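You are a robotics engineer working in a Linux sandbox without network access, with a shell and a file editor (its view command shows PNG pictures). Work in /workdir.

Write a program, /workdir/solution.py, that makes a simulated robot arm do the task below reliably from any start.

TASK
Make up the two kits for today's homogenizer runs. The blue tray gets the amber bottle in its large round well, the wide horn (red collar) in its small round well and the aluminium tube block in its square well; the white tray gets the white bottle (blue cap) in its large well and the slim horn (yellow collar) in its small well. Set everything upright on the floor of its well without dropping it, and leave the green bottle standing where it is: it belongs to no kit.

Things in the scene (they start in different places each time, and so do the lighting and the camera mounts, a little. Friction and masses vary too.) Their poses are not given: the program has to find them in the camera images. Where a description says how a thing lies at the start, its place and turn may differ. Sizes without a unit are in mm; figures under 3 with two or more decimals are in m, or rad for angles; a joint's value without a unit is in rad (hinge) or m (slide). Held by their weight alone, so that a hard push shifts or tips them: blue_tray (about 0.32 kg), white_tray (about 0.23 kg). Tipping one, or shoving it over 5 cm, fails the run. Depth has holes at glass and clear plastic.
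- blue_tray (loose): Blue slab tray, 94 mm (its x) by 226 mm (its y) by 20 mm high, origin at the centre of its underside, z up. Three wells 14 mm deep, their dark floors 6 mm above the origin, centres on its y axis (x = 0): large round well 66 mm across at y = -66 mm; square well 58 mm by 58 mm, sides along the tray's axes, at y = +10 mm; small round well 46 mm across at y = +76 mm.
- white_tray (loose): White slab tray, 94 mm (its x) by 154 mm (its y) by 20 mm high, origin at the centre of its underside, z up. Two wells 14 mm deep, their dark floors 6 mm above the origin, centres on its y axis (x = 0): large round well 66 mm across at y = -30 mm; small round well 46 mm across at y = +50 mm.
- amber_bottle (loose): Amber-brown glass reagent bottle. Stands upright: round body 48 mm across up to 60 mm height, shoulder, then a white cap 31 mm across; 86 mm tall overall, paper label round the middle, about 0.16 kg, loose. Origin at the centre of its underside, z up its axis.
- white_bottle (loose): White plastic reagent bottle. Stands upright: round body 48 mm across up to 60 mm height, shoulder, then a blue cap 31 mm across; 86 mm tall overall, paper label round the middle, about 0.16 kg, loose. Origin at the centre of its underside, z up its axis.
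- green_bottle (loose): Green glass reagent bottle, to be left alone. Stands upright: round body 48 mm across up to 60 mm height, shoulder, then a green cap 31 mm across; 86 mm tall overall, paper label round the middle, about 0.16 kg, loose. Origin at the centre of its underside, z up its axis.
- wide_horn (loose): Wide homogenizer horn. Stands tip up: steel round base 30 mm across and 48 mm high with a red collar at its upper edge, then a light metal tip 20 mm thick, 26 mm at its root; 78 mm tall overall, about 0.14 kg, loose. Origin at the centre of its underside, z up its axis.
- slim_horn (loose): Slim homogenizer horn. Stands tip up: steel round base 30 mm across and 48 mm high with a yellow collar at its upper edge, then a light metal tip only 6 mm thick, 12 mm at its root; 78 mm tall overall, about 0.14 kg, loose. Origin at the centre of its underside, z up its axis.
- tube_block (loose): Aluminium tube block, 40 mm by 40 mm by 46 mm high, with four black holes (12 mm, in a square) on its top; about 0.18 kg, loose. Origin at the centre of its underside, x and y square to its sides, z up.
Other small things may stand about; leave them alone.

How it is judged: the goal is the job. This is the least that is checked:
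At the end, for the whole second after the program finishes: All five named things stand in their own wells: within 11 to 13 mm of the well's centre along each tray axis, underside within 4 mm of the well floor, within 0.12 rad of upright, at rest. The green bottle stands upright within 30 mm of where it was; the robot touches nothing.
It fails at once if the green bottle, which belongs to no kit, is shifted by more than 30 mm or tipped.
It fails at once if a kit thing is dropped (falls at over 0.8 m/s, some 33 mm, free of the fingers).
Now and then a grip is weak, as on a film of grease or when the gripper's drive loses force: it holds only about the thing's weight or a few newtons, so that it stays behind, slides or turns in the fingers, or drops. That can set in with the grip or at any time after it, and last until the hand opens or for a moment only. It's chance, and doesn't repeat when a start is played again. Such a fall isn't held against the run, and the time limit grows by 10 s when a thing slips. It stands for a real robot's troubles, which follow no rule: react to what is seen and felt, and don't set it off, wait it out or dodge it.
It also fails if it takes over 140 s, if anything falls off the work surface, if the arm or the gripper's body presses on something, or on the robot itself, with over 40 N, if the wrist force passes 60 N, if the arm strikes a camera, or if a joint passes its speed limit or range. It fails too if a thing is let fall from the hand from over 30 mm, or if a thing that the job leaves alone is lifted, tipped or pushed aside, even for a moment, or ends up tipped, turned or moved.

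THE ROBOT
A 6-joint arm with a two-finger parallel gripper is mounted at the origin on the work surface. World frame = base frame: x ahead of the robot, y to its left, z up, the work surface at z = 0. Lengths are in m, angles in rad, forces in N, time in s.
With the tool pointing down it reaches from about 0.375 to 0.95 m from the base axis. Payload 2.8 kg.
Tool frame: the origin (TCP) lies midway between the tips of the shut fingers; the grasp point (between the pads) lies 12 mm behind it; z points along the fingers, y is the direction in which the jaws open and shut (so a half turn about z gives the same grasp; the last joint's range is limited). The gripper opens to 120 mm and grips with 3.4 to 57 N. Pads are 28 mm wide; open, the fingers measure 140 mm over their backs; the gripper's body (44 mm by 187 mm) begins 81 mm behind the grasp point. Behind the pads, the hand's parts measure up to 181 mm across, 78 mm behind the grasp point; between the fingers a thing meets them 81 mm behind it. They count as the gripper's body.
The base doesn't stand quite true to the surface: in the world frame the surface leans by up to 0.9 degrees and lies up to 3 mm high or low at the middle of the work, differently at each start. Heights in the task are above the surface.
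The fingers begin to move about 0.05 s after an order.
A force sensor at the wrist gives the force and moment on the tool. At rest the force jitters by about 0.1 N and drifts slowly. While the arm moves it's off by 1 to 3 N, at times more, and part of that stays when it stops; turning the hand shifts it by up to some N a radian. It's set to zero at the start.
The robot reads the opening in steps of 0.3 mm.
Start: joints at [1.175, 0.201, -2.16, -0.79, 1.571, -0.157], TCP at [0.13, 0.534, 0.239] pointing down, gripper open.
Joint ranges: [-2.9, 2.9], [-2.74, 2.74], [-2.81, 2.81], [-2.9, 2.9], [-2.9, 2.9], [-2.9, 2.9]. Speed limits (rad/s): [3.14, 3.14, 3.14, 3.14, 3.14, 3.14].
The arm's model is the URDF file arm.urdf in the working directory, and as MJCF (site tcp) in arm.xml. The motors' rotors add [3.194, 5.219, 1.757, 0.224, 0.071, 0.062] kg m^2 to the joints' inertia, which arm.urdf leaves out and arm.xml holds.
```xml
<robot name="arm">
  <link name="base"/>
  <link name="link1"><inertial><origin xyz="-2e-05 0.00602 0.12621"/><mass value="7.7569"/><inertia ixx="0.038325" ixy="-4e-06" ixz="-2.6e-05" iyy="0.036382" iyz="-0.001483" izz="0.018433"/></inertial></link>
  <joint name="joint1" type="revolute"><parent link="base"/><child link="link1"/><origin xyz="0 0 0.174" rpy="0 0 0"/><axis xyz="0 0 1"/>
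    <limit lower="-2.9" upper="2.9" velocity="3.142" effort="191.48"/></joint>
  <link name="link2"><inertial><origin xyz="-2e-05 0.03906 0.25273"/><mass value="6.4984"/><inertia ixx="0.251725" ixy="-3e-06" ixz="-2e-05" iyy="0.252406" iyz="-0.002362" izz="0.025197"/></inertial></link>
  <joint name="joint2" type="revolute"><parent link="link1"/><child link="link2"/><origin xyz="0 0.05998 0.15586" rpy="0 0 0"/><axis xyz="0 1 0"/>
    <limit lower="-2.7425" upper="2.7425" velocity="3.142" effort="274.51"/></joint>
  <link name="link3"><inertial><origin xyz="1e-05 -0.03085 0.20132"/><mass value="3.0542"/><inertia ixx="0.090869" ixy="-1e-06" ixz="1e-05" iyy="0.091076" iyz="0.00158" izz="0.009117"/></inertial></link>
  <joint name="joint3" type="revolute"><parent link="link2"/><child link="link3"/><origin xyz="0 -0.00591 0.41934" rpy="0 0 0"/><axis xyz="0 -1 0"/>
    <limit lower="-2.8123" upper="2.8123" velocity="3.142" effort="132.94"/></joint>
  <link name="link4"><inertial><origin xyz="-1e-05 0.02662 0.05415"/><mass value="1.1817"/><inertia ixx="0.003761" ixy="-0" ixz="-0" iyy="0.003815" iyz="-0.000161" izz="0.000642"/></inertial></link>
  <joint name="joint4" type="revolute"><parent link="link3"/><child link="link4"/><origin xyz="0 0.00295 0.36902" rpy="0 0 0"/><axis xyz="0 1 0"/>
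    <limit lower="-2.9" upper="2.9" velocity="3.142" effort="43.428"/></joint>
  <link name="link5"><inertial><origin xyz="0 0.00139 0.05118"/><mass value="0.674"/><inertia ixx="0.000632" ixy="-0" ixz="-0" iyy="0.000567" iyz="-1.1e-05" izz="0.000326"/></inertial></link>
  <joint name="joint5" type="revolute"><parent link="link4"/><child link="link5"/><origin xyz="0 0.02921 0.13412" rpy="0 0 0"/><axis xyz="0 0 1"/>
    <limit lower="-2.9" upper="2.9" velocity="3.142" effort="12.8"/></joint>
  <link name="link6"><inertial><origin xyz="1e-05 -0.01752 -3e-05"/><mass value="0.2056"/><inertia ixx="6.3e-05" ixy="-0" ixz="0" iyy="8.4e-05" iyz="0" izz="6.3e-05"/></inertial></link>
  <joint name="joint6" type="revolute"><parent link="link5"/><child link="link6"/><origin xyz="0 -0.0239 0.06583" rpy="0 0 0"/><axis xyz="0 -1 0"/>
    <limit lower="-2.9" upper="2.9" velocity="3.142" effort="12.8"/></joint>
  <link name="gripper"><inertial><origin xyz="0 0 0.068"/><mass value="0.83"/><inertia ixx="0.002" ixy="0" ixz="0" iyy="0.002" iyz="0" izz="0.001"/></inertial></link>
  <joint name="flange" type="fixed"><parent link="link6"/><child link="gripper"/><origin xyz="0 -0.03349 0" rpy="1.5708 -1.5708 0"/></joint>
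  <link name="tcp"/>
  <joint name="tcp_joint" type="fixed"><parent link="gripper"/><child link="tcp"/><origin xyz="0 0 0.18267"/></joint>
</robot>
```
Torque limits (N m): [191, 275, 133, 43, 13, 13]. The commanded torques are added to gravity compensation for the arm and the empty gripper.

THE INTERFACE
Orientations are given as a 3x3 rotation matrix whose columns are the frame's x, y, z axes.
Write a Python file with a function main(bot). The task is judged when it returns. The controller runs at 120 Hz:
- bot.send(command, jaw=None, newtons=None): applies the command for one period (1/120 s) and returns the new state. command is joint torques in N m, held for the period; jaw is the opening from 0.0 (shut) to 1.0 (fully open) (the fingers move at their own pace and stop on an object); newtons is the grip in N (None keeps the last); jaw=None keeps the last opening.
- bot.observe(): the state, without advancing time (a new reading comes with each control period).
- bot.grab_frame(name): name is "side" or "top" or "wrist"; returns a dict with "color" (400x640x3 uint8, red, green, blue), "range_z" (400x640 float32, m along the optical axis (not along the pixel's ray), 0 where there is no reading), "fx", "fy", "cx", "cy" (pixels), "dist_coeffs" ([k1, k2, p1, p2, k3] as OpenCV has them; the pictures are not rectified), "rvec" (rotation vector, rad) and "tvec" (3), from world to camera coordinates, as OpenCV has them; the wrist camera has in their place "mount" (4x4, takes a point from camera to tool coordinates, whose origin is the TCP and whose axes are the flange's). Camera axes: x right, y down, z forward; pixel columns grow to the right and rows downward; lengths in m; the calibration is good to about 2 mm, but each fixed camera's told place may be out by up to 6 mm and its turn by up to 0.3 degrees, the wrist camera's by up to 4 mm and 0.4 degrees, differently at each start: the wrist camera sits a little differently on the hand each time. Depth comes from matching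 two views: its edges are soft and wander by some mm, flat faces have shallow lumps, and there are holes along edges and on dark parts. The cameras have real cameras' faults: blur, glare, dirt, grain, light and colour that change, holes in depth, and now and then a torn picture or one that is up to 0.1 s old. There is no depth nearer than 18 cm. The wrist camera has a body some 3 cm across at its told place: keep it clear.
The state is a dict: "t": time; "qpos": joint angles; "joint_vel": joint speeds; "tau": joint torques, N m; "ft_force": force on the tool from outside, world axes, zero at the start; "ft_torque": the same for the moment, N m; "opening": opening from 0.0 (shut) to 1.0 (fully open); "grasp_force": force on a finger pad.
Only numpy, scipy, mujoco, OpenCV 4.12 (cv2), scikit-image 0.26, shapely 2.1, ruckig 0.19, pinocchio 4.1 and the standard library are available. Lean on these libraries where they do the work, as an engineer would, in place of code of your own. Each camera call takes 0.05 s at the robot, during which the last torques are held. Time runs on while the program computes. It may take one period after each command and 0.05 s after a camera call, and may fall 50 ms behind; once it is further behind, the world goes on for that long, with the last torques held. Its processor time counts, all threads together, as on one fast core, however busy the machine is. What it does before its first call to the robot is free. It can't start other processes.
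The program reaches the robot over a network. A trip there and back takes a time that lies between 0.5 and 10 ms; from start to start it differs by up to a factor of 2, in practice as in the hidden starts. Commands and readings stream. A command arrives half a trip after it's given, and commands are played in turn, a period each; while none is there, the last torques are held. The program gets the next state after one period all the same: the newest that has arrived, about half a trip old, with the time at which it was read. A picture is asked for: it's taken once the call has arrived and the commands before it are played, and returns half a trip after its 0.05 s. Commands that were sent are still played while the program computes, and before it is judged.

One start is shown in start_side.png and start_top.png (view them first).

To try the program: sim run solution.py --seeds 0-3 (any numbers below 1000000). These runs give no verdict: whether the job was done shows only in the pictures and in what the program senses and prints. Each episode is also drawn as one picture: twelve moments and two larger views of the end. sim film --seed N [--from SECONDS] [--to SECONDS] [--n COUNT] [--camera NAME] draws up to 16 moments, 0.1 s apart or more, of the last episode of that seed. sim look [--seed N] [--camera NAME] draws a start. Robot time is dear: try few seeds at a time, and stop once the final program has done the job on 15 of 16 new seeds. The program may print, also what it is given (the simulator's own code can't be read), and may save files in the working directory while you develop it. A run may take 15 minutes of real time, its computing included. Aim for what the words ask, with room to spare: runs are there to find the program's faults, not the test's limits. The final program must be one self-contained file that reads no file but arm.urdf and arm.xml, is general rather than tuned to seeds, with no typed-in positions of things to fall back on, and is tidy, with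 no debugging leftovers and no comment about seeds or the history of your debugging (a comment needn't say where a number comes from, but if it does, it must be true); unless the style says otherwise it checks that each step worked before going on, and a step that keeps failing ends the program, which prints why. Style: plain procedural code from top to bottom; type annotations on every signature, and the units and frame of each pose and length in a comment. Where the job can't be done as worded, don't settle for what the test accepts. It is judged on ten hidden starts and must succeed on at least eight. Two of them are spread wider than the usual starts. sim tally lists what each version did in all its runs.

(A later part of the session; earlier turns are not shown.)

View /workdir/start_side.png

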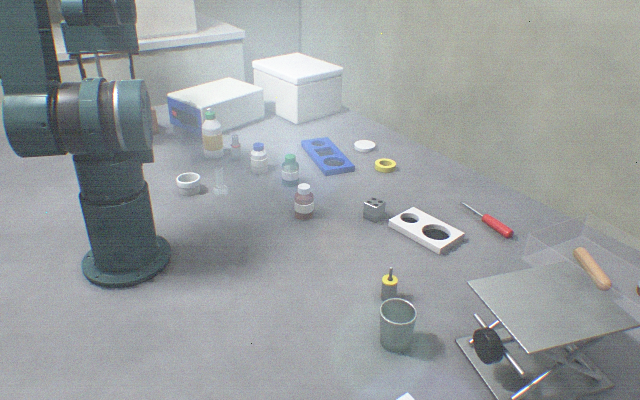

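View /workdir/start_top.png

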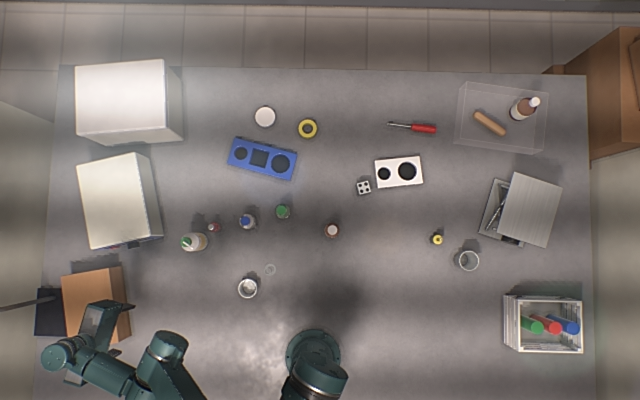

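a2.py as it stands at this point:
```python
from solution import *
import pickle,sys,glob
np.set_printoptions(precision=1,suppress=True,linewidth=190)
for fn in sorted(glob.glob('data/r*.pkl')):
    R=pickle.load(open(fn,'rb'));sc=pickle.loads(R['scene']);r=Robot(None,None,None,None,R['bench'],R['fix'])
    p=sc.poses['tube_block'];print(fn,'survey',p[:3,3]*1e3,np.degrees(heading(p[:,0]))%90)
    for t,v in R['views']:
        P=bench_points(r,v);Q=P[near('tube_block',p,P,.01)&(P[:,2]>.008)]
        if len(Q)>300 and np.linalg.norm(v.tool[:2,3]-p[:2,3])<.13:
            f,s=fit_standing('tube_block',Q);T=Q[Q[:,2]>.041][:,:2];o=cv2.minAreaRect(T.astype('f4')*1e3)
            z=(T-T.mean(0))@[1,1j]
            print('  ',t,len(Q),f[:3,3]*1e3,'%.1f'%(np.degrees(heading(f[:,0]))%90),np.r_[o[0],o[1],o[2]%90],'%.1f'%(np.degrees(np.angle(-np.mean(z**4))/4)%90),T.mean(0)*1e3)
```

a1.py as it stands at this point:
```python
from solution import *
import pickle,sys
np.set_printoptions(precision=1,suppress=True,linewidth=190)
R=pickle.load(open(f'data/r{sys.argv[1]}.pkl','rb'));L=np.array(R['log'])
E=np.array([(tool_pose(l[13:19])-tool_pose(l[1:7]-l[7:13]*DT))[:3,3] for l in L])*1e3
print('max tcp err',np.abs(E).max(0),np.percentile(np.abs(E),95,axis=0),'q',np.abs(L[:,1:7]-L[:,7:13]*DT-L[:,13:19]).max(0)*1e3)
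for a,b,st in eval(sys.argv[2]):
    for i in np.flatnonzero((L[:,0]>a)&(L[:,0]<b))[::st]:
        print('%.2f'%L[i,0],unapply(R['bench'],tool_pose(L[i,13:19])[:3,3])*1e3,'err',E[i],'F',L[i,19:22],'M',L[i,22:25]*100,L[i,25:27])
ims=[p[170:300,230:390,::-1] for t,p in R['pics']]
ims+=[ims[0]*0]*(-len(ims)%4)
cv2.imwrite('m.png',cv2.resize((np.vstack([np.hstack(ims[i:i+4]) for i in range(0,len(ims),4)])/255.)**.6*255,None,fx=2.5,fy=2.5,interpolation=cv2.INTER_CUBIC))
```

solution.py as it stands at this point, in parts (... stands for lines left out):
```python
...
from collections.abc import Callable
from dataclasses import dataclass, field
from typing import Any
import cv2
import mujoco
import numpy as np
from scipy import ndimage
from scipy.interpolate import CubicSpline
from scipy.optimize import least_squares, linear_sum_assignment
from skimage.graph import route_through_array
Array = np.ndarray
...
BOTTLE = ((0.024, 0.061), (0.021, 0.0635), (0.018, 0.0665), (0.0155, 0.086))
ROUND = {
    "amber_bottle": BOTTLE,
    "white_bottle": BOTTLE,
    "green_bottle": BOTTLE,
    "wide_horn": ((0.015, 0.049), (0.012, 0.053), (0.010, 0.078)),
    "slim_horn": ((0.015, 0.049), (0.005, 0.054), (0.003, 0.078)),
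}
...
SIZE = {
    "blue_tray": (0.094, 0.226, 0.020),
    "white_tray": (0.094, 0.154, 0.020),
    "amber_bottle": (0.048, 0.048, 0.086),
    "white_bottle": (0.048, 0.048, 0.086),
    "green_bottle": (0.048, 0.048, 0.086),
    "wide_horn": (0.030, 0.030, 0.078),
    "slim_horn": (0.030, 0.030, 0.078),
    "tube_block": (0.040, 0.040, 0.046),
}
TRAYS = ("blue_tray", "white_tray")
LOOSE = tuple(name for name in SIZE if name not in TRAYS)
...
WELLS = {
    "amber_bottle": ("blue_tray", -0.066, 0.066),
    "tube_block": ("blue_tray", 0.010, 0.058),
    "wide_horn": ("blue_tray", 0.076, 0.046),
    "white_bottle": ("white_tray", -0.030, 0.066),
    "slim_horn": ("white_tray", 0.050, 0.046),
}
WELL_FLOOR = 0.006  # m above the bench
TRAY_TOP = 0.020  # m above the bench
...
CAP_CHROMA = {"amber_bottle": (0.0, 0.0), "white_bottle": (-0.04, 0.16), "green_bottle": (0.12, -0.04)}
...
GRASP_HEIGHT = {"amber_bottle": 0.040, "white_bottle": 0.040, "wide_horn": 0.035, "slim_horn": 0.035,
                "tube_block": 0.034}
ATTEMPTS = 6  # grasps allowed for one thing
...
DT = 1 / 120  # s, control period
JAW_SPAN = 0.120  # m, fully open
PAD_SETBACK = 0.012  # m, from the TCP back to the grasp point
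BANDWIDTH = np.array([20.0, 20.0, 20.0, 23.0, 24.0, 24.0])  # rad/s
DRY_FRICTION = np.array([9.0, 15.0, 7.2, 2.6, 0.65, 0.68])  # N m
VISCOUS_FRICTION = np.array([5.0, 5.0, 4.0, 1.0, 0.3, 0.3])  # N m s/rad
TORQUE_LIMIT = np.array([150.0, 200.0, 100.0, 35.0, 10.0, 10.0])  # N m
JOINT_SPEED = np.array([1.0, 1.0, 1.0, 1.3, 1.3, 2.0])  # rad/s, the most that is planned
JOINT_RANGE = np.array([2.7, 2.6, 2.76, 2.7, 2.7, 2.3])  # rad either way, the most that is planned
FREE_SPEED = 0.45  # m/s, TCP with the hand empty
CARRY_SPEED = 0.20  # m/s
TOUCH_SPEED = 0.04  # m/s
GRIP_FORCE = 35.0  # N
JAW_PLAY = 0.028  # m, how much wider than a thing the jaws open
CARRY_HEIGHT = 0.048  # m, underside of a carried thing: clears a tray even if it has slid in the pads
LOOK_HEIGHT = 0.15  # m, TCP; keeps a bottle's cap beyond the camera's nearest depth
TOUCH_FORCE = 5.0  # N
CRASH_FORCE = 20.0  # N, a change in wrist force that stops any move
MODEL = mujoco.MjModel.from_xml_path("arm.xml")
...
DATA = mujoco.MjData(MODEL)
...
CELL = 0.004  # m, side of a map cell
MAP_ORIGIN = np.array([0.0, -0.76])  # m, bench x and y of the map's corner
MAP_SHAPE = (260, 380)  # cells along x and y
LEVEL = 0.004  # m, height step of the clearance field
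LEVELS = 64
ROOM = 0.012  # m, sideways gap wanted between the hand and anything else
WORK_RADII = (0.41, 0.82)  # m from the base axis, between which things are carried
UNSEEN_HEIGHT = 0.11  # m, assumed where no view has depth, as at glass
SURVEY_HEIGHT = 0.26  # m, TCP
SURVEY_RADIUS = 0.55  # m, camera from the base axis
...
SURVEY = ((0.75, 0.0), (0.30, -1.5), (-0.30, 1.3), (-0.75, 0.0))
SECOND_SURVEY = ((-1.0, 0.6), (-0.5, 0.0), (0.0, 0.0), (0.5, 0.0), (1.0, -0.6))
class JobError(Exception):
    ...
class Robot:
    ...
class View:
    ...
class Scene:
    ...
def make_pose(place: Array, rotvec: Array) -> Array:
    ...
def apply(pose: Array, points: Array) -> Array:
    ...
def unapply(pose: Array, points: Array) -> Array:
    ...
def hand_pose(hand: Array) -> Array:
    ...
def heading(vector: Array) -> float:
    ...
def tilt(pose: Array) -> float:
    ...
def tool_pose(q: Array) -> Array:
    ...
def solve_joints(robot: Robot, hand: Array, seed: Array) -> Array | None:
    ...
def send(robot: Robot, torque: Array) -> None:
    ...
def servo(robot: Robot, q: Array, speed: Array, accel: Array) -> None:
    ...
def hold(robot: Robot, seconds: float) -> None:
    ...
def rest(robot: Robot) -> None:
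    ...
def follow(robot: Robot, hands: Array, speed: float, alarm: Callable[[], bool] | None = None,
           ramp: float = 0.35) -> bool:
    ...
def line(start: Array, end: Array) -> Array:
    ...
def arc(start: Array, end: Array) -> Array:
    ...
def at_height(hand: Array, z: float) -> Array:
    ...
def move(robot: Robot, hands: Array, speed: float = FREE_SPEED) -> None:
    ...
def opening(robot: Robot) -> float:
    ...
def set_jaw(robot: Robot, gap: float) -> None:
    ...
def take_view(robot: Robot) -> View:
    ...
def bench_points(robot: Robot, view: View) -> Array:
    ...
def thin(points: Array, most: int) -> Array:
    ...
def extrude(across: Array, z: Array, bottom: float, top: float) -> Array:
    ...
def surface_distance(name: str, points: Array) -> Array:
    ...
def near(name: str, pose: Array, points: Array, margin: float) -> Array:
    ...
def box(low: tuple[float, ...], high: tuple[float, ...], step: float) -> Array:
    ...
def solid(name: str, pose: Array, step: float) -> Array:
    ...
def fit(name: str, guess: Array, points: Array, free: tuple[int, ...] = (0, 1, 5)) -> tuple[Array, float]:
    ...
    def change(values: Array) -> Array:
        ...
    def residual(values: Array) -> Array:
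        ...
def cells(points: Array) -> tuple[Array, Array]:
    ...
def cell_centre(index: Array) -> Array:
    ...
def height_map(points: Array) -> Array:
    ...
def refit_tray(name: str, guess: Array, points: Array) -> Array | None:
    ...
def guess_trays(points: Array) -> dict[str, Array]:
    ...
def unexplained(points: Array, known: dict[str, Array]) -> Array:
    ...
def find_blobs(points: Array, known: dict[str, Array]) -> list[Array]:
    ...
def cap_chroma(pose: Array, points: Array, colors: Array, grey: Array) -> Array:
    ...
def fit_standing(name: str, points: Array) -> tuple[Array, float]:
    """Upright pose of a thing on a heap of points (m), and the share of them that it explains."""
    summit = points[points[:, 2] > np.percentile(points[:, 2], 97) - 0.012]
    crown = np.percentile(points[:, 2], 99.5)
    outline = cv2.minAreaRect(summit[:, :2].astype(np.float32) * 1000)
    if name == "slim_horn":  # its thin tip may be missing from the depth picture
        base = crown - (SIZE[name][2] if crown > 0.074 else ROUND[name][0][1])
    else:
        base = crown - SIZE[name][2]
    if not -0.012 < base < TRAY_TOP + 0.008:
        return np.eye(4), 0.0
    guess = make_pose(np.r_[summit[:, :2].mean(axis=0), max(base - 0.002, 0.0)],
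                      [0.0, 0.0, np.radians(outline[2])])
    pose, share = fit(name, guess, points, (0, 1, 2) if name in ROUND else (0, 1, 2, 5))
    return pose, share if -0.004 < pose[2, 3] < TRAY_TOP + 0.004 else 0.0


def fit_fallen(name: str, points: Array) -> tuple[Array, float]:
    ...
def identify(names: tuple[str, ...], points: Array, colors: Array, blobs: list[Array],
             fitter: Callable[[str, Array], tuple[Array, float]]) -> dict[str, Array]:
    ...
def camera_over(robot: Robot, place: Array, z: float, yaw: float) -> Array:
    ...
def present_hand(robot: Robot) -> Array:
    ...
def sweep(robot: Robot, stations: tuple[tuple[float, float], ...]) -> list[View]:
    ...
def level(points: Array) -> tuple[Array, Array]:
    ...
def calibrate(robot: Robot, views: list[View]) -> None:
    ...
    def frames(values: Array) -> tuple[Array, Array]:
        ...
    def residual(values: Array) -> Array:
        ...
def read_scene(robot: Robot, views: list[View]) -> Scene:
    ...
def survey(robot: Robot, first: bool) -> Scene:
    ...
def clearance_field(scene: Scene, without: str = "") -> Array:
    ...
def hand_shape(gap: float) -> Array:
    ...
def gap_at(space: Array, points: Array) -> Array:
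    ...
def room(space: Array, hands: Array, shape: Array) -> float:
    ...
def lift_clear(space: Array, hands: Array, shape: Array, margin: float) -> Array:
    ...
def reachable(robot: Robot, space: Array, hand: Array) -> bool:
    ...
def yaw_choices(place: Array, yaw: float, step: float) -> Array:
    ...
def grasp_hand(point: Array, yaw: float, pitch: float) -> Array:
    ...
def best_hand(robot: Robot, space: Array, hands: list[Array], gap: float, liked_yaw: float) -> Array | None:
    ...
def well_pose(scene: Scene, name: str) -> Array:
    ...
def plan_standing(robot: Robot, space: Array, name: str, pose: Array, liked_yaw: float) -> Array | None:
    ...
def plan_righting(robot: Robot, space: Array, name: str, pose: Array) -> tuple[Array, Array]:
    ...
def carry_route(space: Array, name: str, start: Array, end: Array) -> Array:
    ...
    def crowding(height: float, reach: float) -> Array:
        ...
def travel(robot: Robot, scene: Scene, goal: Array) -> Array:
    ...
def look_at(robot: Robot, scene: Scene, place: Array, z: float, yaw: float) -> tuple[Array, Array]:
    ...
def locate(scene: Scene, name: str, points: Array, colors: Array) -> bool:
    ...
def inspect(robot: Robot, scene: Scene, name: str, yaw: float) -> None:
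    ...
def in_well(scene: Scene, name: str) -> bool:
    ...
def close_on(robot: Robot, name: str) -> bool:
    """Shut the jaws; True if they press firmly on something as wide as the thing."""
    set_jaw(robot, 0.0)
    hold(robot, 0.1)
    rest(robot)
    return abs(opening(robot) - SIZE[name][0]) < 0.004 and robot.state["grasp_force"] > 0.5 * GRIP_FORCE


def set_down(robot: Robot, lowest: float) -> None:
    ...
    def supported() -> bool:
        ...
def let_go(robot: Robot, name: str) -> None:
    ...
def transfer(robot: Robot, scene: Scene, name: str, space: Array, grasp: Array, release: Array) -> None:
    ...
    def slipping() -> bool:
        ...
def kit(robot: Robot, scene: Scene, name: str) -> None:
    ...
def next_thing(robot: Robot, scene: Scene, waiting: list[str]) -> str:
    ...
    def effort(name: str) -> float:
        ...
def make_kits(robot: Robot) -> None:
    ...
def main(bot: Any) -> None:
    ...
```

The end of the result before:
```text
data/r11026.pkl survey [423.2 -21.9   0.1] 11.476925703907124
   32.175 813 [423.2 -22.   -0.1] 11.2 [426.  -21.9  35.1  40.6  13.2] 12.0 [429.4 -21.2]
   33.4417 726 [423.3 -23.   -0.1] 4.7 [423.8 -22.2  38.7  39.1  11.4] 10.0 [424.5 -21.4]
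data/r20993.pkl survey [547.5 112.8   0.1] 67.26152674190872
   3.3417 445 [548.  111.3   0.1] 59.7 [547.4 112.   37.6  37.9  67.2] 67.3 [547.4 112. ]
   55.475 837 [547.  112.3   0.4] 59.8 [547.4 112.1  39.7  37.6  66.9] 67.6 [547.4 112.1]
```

```bash
cd /workdir; python - <<'E'
s=open('solution.py').read()
s=s.replace("pose, share = fit(name, guess, points, (0, 1, 2) if name in ROUND else (0, 1, 2, 5))","pose, share = fit(name, guess, points, (0, 1, 2))  # the outline gives the block's yaw better than the fit")
s=s.replace("abs(opening(robot) - SIZE[name][0]) < 0.004","abs(opening(robot) - SIZE[name][0]) < 0.005")
open('solution.py','w').write(s)
E
python a2.py; time sim run dev.py --seeds 3-8
```

```text
data/r11026.pkl survey [423.2 -21.9   0.1] 11.476925703907124
   32.175 813 [423.2 -22.1  -0.1] 13.9 [426.  -21.9  35.1  40.6  13.2] 12.0 [429.4 -21.2]
   33.4417 726 [422.7 -20.4  -0.1] 11.4 [423.8 -22.2  38.7  39.1  11.4] 10.0 [424.5 -21.4]
data/r20993.pkl survey [547.5 112.8   0.1] 67.26152674190872
   3.3417 445 [545.5 111.4   0.1] 67.2 [547.4 112.   37.6  37.9  67.2] 67.3 [547.4 112. ]
   55.475 837 [549.2 112.8   0.4] 66.9 [547.4 112.1  39.7  37.6  66.9] 67.6 [547.4 112.1]
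seed 3: ran (66.44 s, 3.27 s of it while the program computed)
  peaks (forces smoothed over 0.04 s; joint_speed as a share of its limit): {'wrist_N': 11.73, 'joint_speed': 0.64}
  printed:
    tag 09074
    calibrated 7.3083 [-0.8 -0.   0.3]
    surveyed 7.65
      carry z 0.071 (+0.00) len 0.31
      grip wide_horn t=11.1 29.5 mm 35.0 N [-0.4 -1.5 -0.4]
      set_down t=15.7 above limit 2.8 mm [-3.6 -0.6  8.4]
    wide_horn stands in its well, off by [ 2.   1.2 -0.2] mm, at t = 17.8 s
      carry z 0.111 (+0.04) len 0.50
      grip slim_horn t=21.2 29.5 mm 35.0 N [-1.  -1.5 -0.3]
      set_down t=27.2 above limit 3.0 mm [-3.  -2.4  2.5]
    slim_horn stands in its well, off by [ 1.1  0.1 -0.7] mm, at t = 29.3 s
      carry z 0.076 (+0.00) len 0.16
      grip white_bottle t=33.7 47.2 mm 35.0 N [ 0.2 -0.7 -0.7]
      set_down t=37.5 above limit 3.1 mm [-2.1 -1.7  6.1]
    white_bottle stands in its well, off by [-0.2  0.8 -0.2] mm, at t = 39.6 s
      carry z 0.076 (+0.00) len 0.49
      grip amber_bottle t=42.7 47.2 mm 35.0 N [ 0.3 -0.6 -0.5]
      set_down t=48.2 above limit 3.1 mm [-3.2  0.4  6.1]
    amber_bottle stands in its well, off by [-0.5  0.2 -0.3] mm, at t = 50.4 s
      carry z 0.070 (+0.00) len 0.52
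      grip tube_block t=53.8 40.0 mm 35.0 N [ 0.2 -1.  -0.1]
      set_down t=59.5 above limit 3.0 mm [-5.3 -0.3  7.5]
    tube_block stands in its well, off by [ 2.6  2.3 -0.2] mm, at t = 61.5 s
    both kits are made up at t = 65.0 s
seed 4: ran (73.21 s, 3.53 s of it while the program computed)
  peaks (forces smoothed over 0.04 s; joint_speed as a share of its limit): {'wrist_N': 11.09, 'joint_speed': 0.64}
  printed:
    tag 08654
    calibrated 7.3167 [-1.2  0.1 -0.1]
    surveyed 7.6833
      carry z 0.076 (+0.00) len 0.84
      grip amber_bottle t=11.1 47.5 mm 35.0 N [ 2.9  3.1 -0.3]
    amber_bottle: the grip failed at t = 11.7 s; setting it down
      set_down t=13.1 above limit 4.1 mm [2.9 2.9 5.3]
      carry z 0.076 (+0.00) len 0.84
      grip amber_bottle t=17.3 47.2 mm 35.0 N [2.7 2.9 0. ]
      set_down t=24.5 above limit 3.5 mm [0.1 2.7 5.7]
    amber_bottle stands in its well, off by [ 0.2 -0.5  0.1] mm, at t = 26.6 s
      carry z 0.071 (+0.00) len 0.69
      grip slim_horn t=30.1 29.5 mm 35.0 N [ 1.9  2.9 -0.4]
    slim_horn: the grip failed at t = 34.7 s; setting it down
      set_down t=36.2 above limit 12.0 mm [0.2 3.7 1.9]
    slim_horn stands in its well, off by [ 0.9  1.2 -0.4] mm, at t = 38.3 s
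      carry z 0.071 (+0.00) len 0.45
      grip wide_horn t=41.5 29.5 mm 35.0 N [ 0.8  2.9 -0.2]
      set_down t=46.9 above limit 3.3 mm [-1.6  1.9  5.4]
    wide_horn stands in its well, off by [1.2 0.5 0.1] mm, at t = 49.0 s
      carry z 0.070 (+0.00) len 0.22
      grip tube_block t=52.5 40.0 mm 35.0 N [-0.1  0.5 -0. ]
      set_down t=56.6 above limit 3.3 mm [-3.7 -1.4  7.2]
    tube_block stands in its well, off by [-1.4 -0.1  0.1] mm, at t = 58.7 s
      carry z 0.076 (+0.00) len 0.21
      grip white_bottle t=62.5 47.2 mm 35.0 N [ 1.3  3.2 -0.2]
      set_down t=66.6 above limit 3.1 mm [-1.7  5.   6.3]
    white_bottle stands in its well, off by [ 0.9 -0.7  0.1] mm, at t = 68.7 s
    both kits are made up at t = 71.8 s
seed 5: ran (53.31 s, 2.98 s of it while the program computed)
  peaks (forces smoothed over 0.04 s; joint_speed as a share of its limit): {'wrist_N': 9.19, 'joint_speed': 0.64}
  printed:
    tag 06877
    calibrated 7.3667 [-3.3 -1.  -0. ]
    surveyed 7.7083
      carry z 0.070 (+0.00) len 0.36
      grip tube_block t=11.2 40.0 mm 34.9 N [ 2.2 -1.2  0.5]
      set_down t=16.0 above limit 3.7 mm [-1.3 -0.   5.9]
    tube_block stands in its well, off by [-0.2  0.2  0.2] mm, at t = 18.1 s
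      carry z 0.071 (+0.00) len 0.23
      grip wide_horn t=21.6 29.5 mm 35.0 N [ 2.4 -1.2  0.1]
      set_down t=25.8 above limit 3.3 mm [-2.3 -3.   7.4]
    wide_horn stands in its well, off by [1.6 0.1 0.2] mm, at t = 27.9 s
      carry z 0.076 (+0.00) len 0.33
      grip white_bottle t=31.8 47.2 mm 35.0 N [ 2.  -1.2 -0.4]
      set_down t=36.5 above limit 3.2 mm [-2.1 -2.6  8.3]
    white_bottle stands in its well, off by [ 1.7 -0.5  0.2] mm, at t = 38.6 s
      carry z 0.076 (+0.00) len 0.51
      grip amber_bottle t=41.9 47.2 mm 35.0 N [ 1.  -0.3 -0.2]
      set_down t=47.5 above limit 3.4 mm [-2.8  1.1  6.7]
    amber_bottle stands in its well, off by [ 1.3 -1.4  0.2] mm, at t = 49.6 s
    stopped: the hand has no room at slim_horn or at its well
seed 6: ran (77.56 s, 3.82 s of it while the program computed)
  peaks (forces smoothed over 0.04 s; joint_speed as a share of its limit): {'wrist_N': 8.41, 'joint_speed': 0.64}
  printed:
    tag 14279
    calibrated 7.3917 [-0.1 -1.   0.3]
    surveyed 7.75
      carry z 0.070 (+0.00) len 0.67
      grip tube_block t=11.5 40.0 mm 34.9 N [ 1.  -1.1  0.7]
      set_down t=17.9 above limit 3.3 mm [-1.9 -4.1  5.9]
    tube_block stands in its well, off by [ 1.  -0.1 -0.1] mm, at t = 20.0 s
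      carry z 0.076 (+0.00) len 0.31
      grip amber_bottle t=23.6 47.2 mm 15.1 N [ 1.2 -1.8  0. ]
    amber_bottle: no firm grip (47 mm, 15 N)
      carry z 0.076 (+0.00) len 0.31
      grip amber_bottle t=27.8 47.2 mm 20.1 N [ 1.3 -1.4 -0. ]
    amber_bottle: the grip failed at t = 27.9 s; setting it down
      set_down t=28.6 above limit 0.0 mm [ 1.1 -1.6 -0.6]
      carry z 0.076 (+0.00) len 0.31
      grip amber_bottle t=32.9 47.2 mm 35.0 N [ 1.  -1.2 -0. ]
      set_down t=37.6 above limit 1.5 mm [ 0.4 -0.1  2.8]
    amber_bottle stands in its well, off by [-0.1  0.7 -0.1] mm, at t = 39.8 s
      carry z 0.111 (+0.04) len 0.26
      grip slim_horn t=43.1 29.5 mm 35.0 N [-0.7  0.1 -0.1]
      set_down t=48.0 above limit 2.7 mm [-3.5  1.2  6.1]
    slim_horn stands in its well, off by [-1.4  1.6 -0.6] mm, at t = 50.1 s
      carry z 0.071 (+0.00) len 0.73
      grip wide_horn t=53.8 29.5 mm 35.0 N [ 0.9 -3.5  0.4]
      set_down t=60.5 above limit 3.0 mm [-3.7 -5.8  5.5]
    wide_horn stands in its well, off by [ 2.2  0.  -0.3] mm, at t = 62.6 s
      carry z 0.076 (+0.00) len 0.21
      grip white_bottle t=66.7 47.2 mm 35.0 N [ 1.2 -3.  -0.1]
      set_down t=70.8 above limit 3.0 mm [-3.8 -3.2  5.8]
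    white_bottle stands in its well, off by [ 1.6  0.3 -0.2] mm, at t = 73.0 s
    both kits are made up at t = 76.2 s
seed 7: ran (69.69 s, 3.33 s of it while the program computed)
  peaks (forces smoothed over 0.04 s; joint_speed as a share of its limit): {'wrist_N': 9.8, 'joint_speed': 0.64}
  printed:
    tag 03936
    calibrated 7.325 [0.1 1.  0. ]
    surveyed 7.7
      carry z 0.076 (+0.00) len 0.93
      grip white_bottle t=11.3 47.2 mm 35.0 N [-1.4 -2.2  0.1]
      set_down t=19.0 above limit 3.7 mm [-4.5 -3.3  7.3]
    white_bottle stands in its well, off by [0.5 1.4 0.2] mm, at t = 21.1 s
      carry z 0.081 (+0.01) len 0.56
      grip slim_horn t=25.3 29.5 mm 35.0 N [-0.2  0.2  0.4]
      set_down t=31.2 above limit 3.3 mm [-2.1 -1.   3.8]
    slim_horn stands in its well, off by [ 0.4 -0.  -0.2] mm, at t = 33.3 s
      carry z 0.076 (+0.00) len 0.67
      grip amber_bottle t=36.9 47.2 mm 35.0 N [-0.1 -1.1 -0.1]
      set_down t=43.1 above limit 3.7 mm [-1.1 -0.8  2.4]
    amber_bottle stands in its well, off by [0.5 0.5 0.2] mm, at t = 45.2 s
      carry z 0.071 (+0.00) len 0.24
      grip wide_horn t=48.6 29.5 mm 35.0 N [-0.9 -2.5 -0.3]
      set_down t=52.8 above limit 3.1 mm [-4.7 -1.5  7. ]
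    wide_horn stands in its well, off by [1.5 0.4 0.1] mm, at t = 55.0 s
      carry z 0.070 (+0.00) len 0.24
      grip tube_block t=58.3 40.3 mm 34.4 N [-1.  -2.4 -0.4]
      set_down t=62.5 above limit 3.3 mm [-6.6 -0.9  5.5]
    tube_block stands in its well, off by [ 2.9 -2.7  0.1] mm, at t = 64.6 s
    both kits are made up at t = 68.3 s
seed 8: ran (69.23 s, 3.52 s of it while the program computed)
  peaks (forces smoothed over 0.04 s; joint_speed as a share of its limit): {'wrist_N': 12.62, 'joint_speed': 0.64}
  printed:
    tag 23827
    calibrated 7.3333 [0.2 1.6 0.1]
    surveyed 7.6917
      carry z 0.076 (+0.00) len 0.20
      grip white_bottle t=11.1 47.2 mm 35.0 N [ 0.4  5.5 -0.1]
      set_down t=15.0 above limit 3.7 mm [-1.3  6.5  3.1]
    white_bottle stands in its well, off by [ 0.7 -0.7 -0.1] mm, at t = 17.1 s
      carry z 0.071 (+0.00) len 0.38
      grip wide_horn t=20.6 29.5 mm 35.0 N [-1.1  3.7 -0.4]
      set_down t=25.5 above limit 2.8 mm [-4.1  2.8  6.9]
    wide_horn stands in its well, off by [ 0.8 -0.8 -0.3] mm, at t = 27.6 s
      carry z 0.076 (+0.00) len 0.26
      grip amber_bottle t=31.4 47.5 mm 26.2 N [-1.   1.  -0.5]
    amber_bottle: the grip failed at t = 31.5 s; setting it down
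      set_down t=32.1 above limit 0.0 mm [-1.2  1.1 -0.2]
      carry z 0.076 (+0.00) len 0.25
      grip amber_bottle t=36.4 47.2 mm 35.0 N [-0.9  1.1 -0.4]
      set_down t=40.6 above limit 3.6 mm [-2.2  0.6  1.7]
    amber_bottle stands in its well, off by [1.1 1.6 0. ] mm, at t = 42.7 s
      carry z 0.071 (+0.00) len 0.33
      grip slim_horn t=46.2 29.5 mm 35.0 N [-1.3  2.5 -0.2]
      set_down t=50.8 above limit 3.0 mm [-3.6  2.   4.7]
    slim_horn stands in its well, off by [-0.6  0.9 -0.5] mm, at t = 52.8 s
      carry z 0.070 (+0.00) len 0.54
      grip tube_block t=56.4 40.0 mm 35.0 N [-0.   5.  -0.2]
      set_down t=62.0 above limit 3.6 mm [1.3 5.1 2.5]
    tube_block stands in its well, off by [ 2.8 -1.6 -0. ] mm, at t = 64.0 s
    both kits are made up at t = 67.8 s
seed 3 drawn, picture: /workdir/pics/film_12_3.png
seed 4 drawn, picture: /workdir/pics/film_12_4.png
seed 5 drawn, picture: /workdir/pics/film_12_5.png
seed 6 drawn, picture: /workdir/pics/film_12_6.png
seed 7 drawn, picture: /workdir/pics/film_12_7.png
seed 8 drawn, picture: /workdir/pics/film_12_8.png
6 run

real	2m41.140s
user	0m0.034s
sys	0m0.000s
```

```bash
cd /workdir; python a1.py 08654 "[(11.2,13.2,9),(33.9,36.3,7)]" 2>&1 | cut -c1-150; cp m.png m2.png; cat > a3.py <<'E'
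from solution import *
import pickle,sys,glob
ims=[]
for tag in sys.argv[1:]:
    R=pickle.load(open(f'data/r{tag}.pkl','rb'));sc=pickle.loads(R['scene']);h=sc.clutter
    for n,p in sc.poses.items():h=np.maximum(h,height_map(solid(n,p,.003)))
    im=cv2.resize(cv2.applyColorMap((h/.22*255).clip(0,255).astype('u1'),cv2.COLORMAP_TURBO),None,fx=4,fy=4,interpolation=0)
    for E in R['ev']:cv2.polylines(im,[((E[:,:2]-MAP_ORIGIN)/CELL*4)[:,::-1].astype('i4')],False,(255,255,255) if E[0,2]<.085 else (0,0,255))
    ims.append(im[::-1,::-1][200:860])
cv2.imwrite('m.png',np.vstack(ims))
E
python a3.py 06877 09074 14279; sim film --seed 4 --from 34.2 --to 36.8 --n 12 --camera wrist
```

View /workdir/m.png

```text
[ WARN:0@0.497] global loadsave.cpp:1063 imwrite_ Unsupported depth image for selected encoder is fallbacked to CV_8U.
max tcp err [3.5 4.2 3.2] [1.9 2.5 1.8] q [ 8.1  8.5  9.8  8.   6.2 16.7]
11.21 [ 398.3 -393.7   28.3] err [0.6 0.7 0.2] F [ 2.9  3.1 -0.4] M [ 7.2 -7.7 -5.5] [47.5 35. ]
11.28 [ 398.2 -393.6   28.4] err [ 0.5  0.8 -0.2] F [ 2.8  2.9 -2.1] M [  8.3 -10.   -5. ] [47.5 35. ]
11.36 [ 398.3 -393.8   31.1] err [ 0.6  0.6 -0.3] F [ 1.9  3.2 -2.9] M [ 9.1 -7.4 -5. ] [47.5 35. ]
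11.43 [ 398.5 -394.3   38.4] err [0.9 0.1 0.6] F [ 2.8  3.3 -2.7] M [ 5.9 -9.2 -4.5] [47.5 35. ]
11.51 [ 398.3 -394.1   48.2] err [0.7 0.3 1. ] F [ 4.1  4.2 -3.1] M [ 8.4 -8.  -5.1] [47.5 35. ]
11.58 [ 398.4 -394.2   59.4] err [0.7 0.2 1.4] F [ 2.7  3.3 -2.4] M [10.3 -5.2 -5.2] [47.9 11.9]
11.66 [ 399.2 -394.8   62.6] err [ 1.5 -0.4  1.2] F [6.3 2.2 0.2] M [-10.1 -34.8  -5. ] [47.2 35. ]
11.74 [ 397.4 -392.8   60.3] err [-0.3  1.6 -1.1] F [ 2.7  4.6 -2.5] M [15.8 -6.6 -5.1] [47.2 35. ]
11.82 [ 398.1 -394.2   61.5] err [0.4 0.2 0.2] F [ 3.2  2.2 -0.8] M [ 0.7 -9.6 -5. ] [47.2 35. ]
11.89 [ 397.6 -393.2   60.6] err [-0.   1.2 -0.7] F [ 2.   3.2 -1.5] M [12.1 -7.7 -4.7] [47.2 35. ]
11.97 [ 398.  -393.9   61.3] err [ 0.3  0.5 -0.1] F [ 3.2  2.5 -0.7] M [  4.2 -10.1  -5.1] [47.2 35. ]
12.09 [ 397.9 -393.7   61.1] err [ 0.2  0.7 -0.2] F [ 3.2  2.8 -1. ] M [  5.8 -10.3  -5.6] [47.2 35. ]
12.17 [ 398.2 -393.9   59.9] err [0.5 0.5 0.1] F [ 3.   3.1 -0.2] M [  6.3 -11.6  -5.4] [47.2 35. ]
12.24 [ 397.7 -393.4   56.2] err [ 0.   1.  -0.7] F [ 3.1  4.  -2.2] M [ 8.8 -7.  -5.2] [47.2 35. ]
12.32 [ 397.9 -393.4   53.3] err [ 0.2  0.9 -0.5] F [ 2.5  3.4 -0.9] M [ 9.2 -7.7 -4.7] [47.2 35. ]
12.39 [ 398.2 -393.9   50.6] err [ 0.5  0.4 -0.2] F [ 2.9  2.4 -0.6] M [ 7.  -8.8 -5. ] [47.2 35. ]
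12.47 [ 398.1 -393.7   47.4] err [ 0.4  0.7 -0.4] F [ 2.7  2.9 -1.3] M [ 8.4 -8.3 -4.9] [47.2 35. ]
12.54 [ 398.2 -393.9   44.5] err [ 0.5  0.5 -0.3] F [ 3.2  2.4 -1.5] M [ 7.4 -9.1 -5.6] [47.2 35. ]
12.62 [ 398.2 -393.8   41.5] err [ 0.6  0.5 -0.3] F [ 2.9  3.4 -1.2] M [ 8.3 -8.7 -5. ] [47.2 35. ]
12.69 [ 398.3 -393.8   38.5] err [ 0.6  0.5 -0.3] F [ 3.5  3.4 -1.2] M [ 7.5 -7.8 -4.8] [47.2 35. ]
12.77 [ 398.3 -393.9   35.5] err [ 0.7  0.5 -0.3] F [ 3.   3.2 -1.3] M [ 6.6 -8.9 -4.8] [47.2 35. ]
12.84 [ 398.3 -393.9   32.5] err [ 0.7  0.5 -0.3] F [ 3.1  3.  -1.3] M [ 7.5 -8.8 -5.3] [47.2 35. ]
12.92 [ 398.6 -394.6   30.3] err [ 1.  -0.2  0.4] F [2.5 3.7 6.6] M [23.1 10.5 -5.6] [47.2 35. ]
13.00 [ 398.5 -394.7   30.3] err [ 0.8 -0.3  0.6] F [2.5 3.3 2.4] M [11.5  8.7 -5.4] [47.2 35. ]
13.07 [ 398.6 -394.9   30.2] err [ 1.  -0.5  1.2] F [2.3 4.3 8.5] M [28.9 21.7 -6.4] [47.2 35. ]
13.16 [ 398.7 -395.    30.3] err [ 1.  -0.6  1.2] F [2.9 3.2 5.8] M [11.5  5.7 -5.1] [47.2 35. ]
33.91 [673.9 -14.9  70.5] err [ 0.1 -1.2 -0.5] F [ 2.7  3.9 -2.9] M [ 7.7 -5.5 -4.4] [29.5 35. ]
33.97 [673.4 -26.6  70.4] err [-0.  -1.2 -0.6] F [ 1.   2.1 -1.4] M [ 8.4 -5.5 -3.9] [29.5 35. ]
34.02 [672.9 -38.2  70.4] err [-0.  -1.2 -0.6] F [ 1.1  3.2 -3.7] M [ 8.5 -6.2 -3.9] [29.5 35. ]
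34.08 [672.2 -49.8  70.4] err [-0.  -1.2 -0.6] F [ 0.7  2.6 -3.9] M [ 8.1 -5.5 -3.9] [29.5 35. ]
34.14 [671.2 -61.4  70.3] err [-0.2 -1.1 -0.7] F [ 0.5  2.7 -3.5] M [ 7.7 -4.9 -4. ] [29.5 35. ]
34.20 [670.1 -72.9  70.3] err [-0.6 -1.  -0.7] F [ 2.   2.8 -2.4] M [ 8.1 -5.2 -4.6] [29.5 35. ]
34.26 [668.9 -84.5  70.3] err [-1.2 -0.8 -0.7] F [ 0.8  4.2 -2.3] M [ 9.5 -1.5 -4.7] [29.5 35. ]
34.32 [668.5 -96.1  71. ] err [-0.7 -0.9  0. ] F [ 2.1  1.9 -2.2] M [ 8.3 -5.6 -3.9] [29.5 35. ]
34.38 [ 667.7 -107.9   71.8] err [-0.1 -1.1  0.8] F [ 1.1  2.  -2. ] M [  6.7 -10.7  -3.4] [29.5 35. ]
34.43 [ 665.5 -118.8   71.5] err [-0.2 -1.2  0.5] F [ 0.3  1.4 -4.4] M [-1.  -2.1 -3.2] [29.5 35. ]
34.49 [ 663.7 -127.4   71.2] err [ 0.2 -1.1  0.2] F [ 1.4  0.9 -2. ] M [-4.  -5.1 -4. ] [29.5 35. ]
34.55 [ 662.2 -132.8   71.4] err [ 0.4 -0.5  0.4] F [ 1.   1.8 -1.3] M [-1.9 -1.4 -3.9] [29.5 35. ]
34.61 [ 661.3 -135.3   71.2] err [0.5 0.3 0.2] F [ 1.8  2.6 -1.2] M [ 0.7 -3.4 -3.8] [29.5 16.2]
34.67 [ 660.9 -135.6   70.8] err [ 0.4  0.7 -0.2] F [ 1.2  2.2 -2.3] M [ 1.6  0.4 -3.9] [29.5 35. ]
34.73 [ 661.3 -134.8   71.1] err [0.7 1.4 0. ] F [ 1.4  3.8 -1.9] M [13.2 -6.3 -3.9] [29.5 35. ]
34.79 [ 661.2 -135.4   71.1] err [0.6 0.9 0.1] F [ 1.2  3.2 -2. ] M [ 4.  -4.  -4.3] [29.5 35. ]
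34.85 [ 661.1 -135.2   71. ] err [ 0.6  1.1 -0. ] F [ 1.4  3.3 -2.7] M [ 8.2 -4.4 -4. ] [29.5 35. ]
34.91 [ 661.2 -135.1   71.1] err [0.6 1.2 0. ] F [ 1.2  3.1 -2.2] M [ 9.1 -4.7 -3.5] [29.5 35. ]
34.97 [ 661.2 -135.3   71.1] err [0.6 1.  0.1] F [ 1.5  2.8 -2.2] M [ 6.4 -5.2 -3.6] [29.5 35. ]
35.08 [ 661.2 -135.2   71. ] err [0.6 1.1 0. ] F [ 1.5  3.2 -2.2] M [ 7.2 -4.6 -4.1] [29.5 35. ]
35.14 [ 661.3 -135.2   71. ] err [0.7 1.  0.5] F [ 1.2  3.4 -1.3] M [ 7.  -4.  -4.2] [29.5 35. ]
35.20 [ 661.2 -135.1   69.2] err [0.6 1.1 0.4] F [ 1.4  2.8 -0.6] M [ 7.4 -7.4 -4.6] [29.5 35. ]
35.26 [ 660.3 -135.    65.8] err [-0.3  1.3 -0.7] F [ 1.7  3.8 -2.6] M [12.  -3.6 -4.4] [29.5 35. ]
35.32 [ 660.1 -135.4   63.3] err [-0.5  0.9 -0.8] F [ 1.6  2.8 -3. ] M [ 6.2 -2.9 -4.2] [29.5 35. ]
35.38 [ 660.6 -135.5   61.6] err [-0.   0.8 -0.3] F [ 1.   2.5 -1.9] M [ 6.1 -6.6 -3.3] [29.5 35. ]
35.43 [ 660.5 -135.4   59.1] err [-0.1  0.8 -0.4] F [ 1.1  2.9 -1.8] M [ 7.7 -4.9 -4.1] [29.5 35. ]
35.49 [ 660.2 -135.3   56.6] err [-0.3  0.9 -0.6] F [ 1.   3.6 -1.7] M [ 8.3 -3.9 -3.8] [29.5 35. ]
35.55 [ 660.2 -135.3   54.2] err [-0.4  1.  -0.7] F [ 1.2  3.1 -1.8] M [ 7.4 -3.8 -3.5] [29.5 35. ]
35.61 [ 660.  -135.2   51.8] err [-0.5  1.  -0.7] F [ 2.3  3.1 -1.9] M [ 7.5 -4.5 -3.6] [29.5 35. ]
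35.67 [ 659.8 -135.2   49.4] err [-0.7  1.1 -0.8] F [ 1.7  3.8 -2.2] M [11.  -5.5 -4.1] [29.5 35. ]
35.73 [ 659.5 -135.5   46.8] err [-1.1  0.7 -1. ] F [ 1.3  3.4 -2.6] M [ 6.  -3.2 -4.9] [29.5 35. ]
35.78 [ 659.6 -135.5   44.5] err [-1.   0.8 -1. ] F [ 2.2  3.6 -1.9] M [ 8.9 -2.6 -3.9] [29.5 35. ]
35.84 [ 660.1 -135.5   42.5] err [-0.5  0.8 -0.6] F [ 1.7  3.2 -1.8] M [ 9.4 -5.  -3.8] [29.5 35. ]
35.90 [ 660.4 -135.8   40.4] err [-0.2  0.5 -0.4] F [ 2.2  2.9 -1.3] M [ 6.6 -4.8 -4.3] [29.5 35. ]
35.96 [ 660.4 -135.6   38. ] err [-0.2  0.6 -0.5] F [ 1.7  2.1 -1.9] M [ 9.2 -4.3 -3.9] [29.5 35. ]
36.02 [ 660.4 -135.6   35.6] err [-0.2  0.6 -0.6] F [ 1.8  2.1 -1.6] M [ 8.5 -4.5 -4.1] [29.5 35. ]
36.08 [ 660.5 -135.7   33.4] err [-0.1  0.6 -0.4] F [ 1.8  3.3 -2.1] M [ 8.  -5.4 -4. ] [29.5 35. ]
36.13 [ 661.  -135.9   32.5] err [0.4 0.3 0.5] F [-1.8  4.4  3.8] M [26.7 67.5 -5.3] [29.5 35. ]
36.20 [ 661.1 -135.9   32.5] err [0.5 0.4 0.5] F [0.6 3.7 0.9] M [15.6 21.3 -5. ] [29.5 35. ]
36.26 [ 661.1 -135.9   32.5] err [0.5 0.4 0.4] F [ 1.7  3.3 -0.2] M [ 8.8 -5.2 -3.7] [31.5  0. ]
picture: /workdir/pics/part_0_4.png
```

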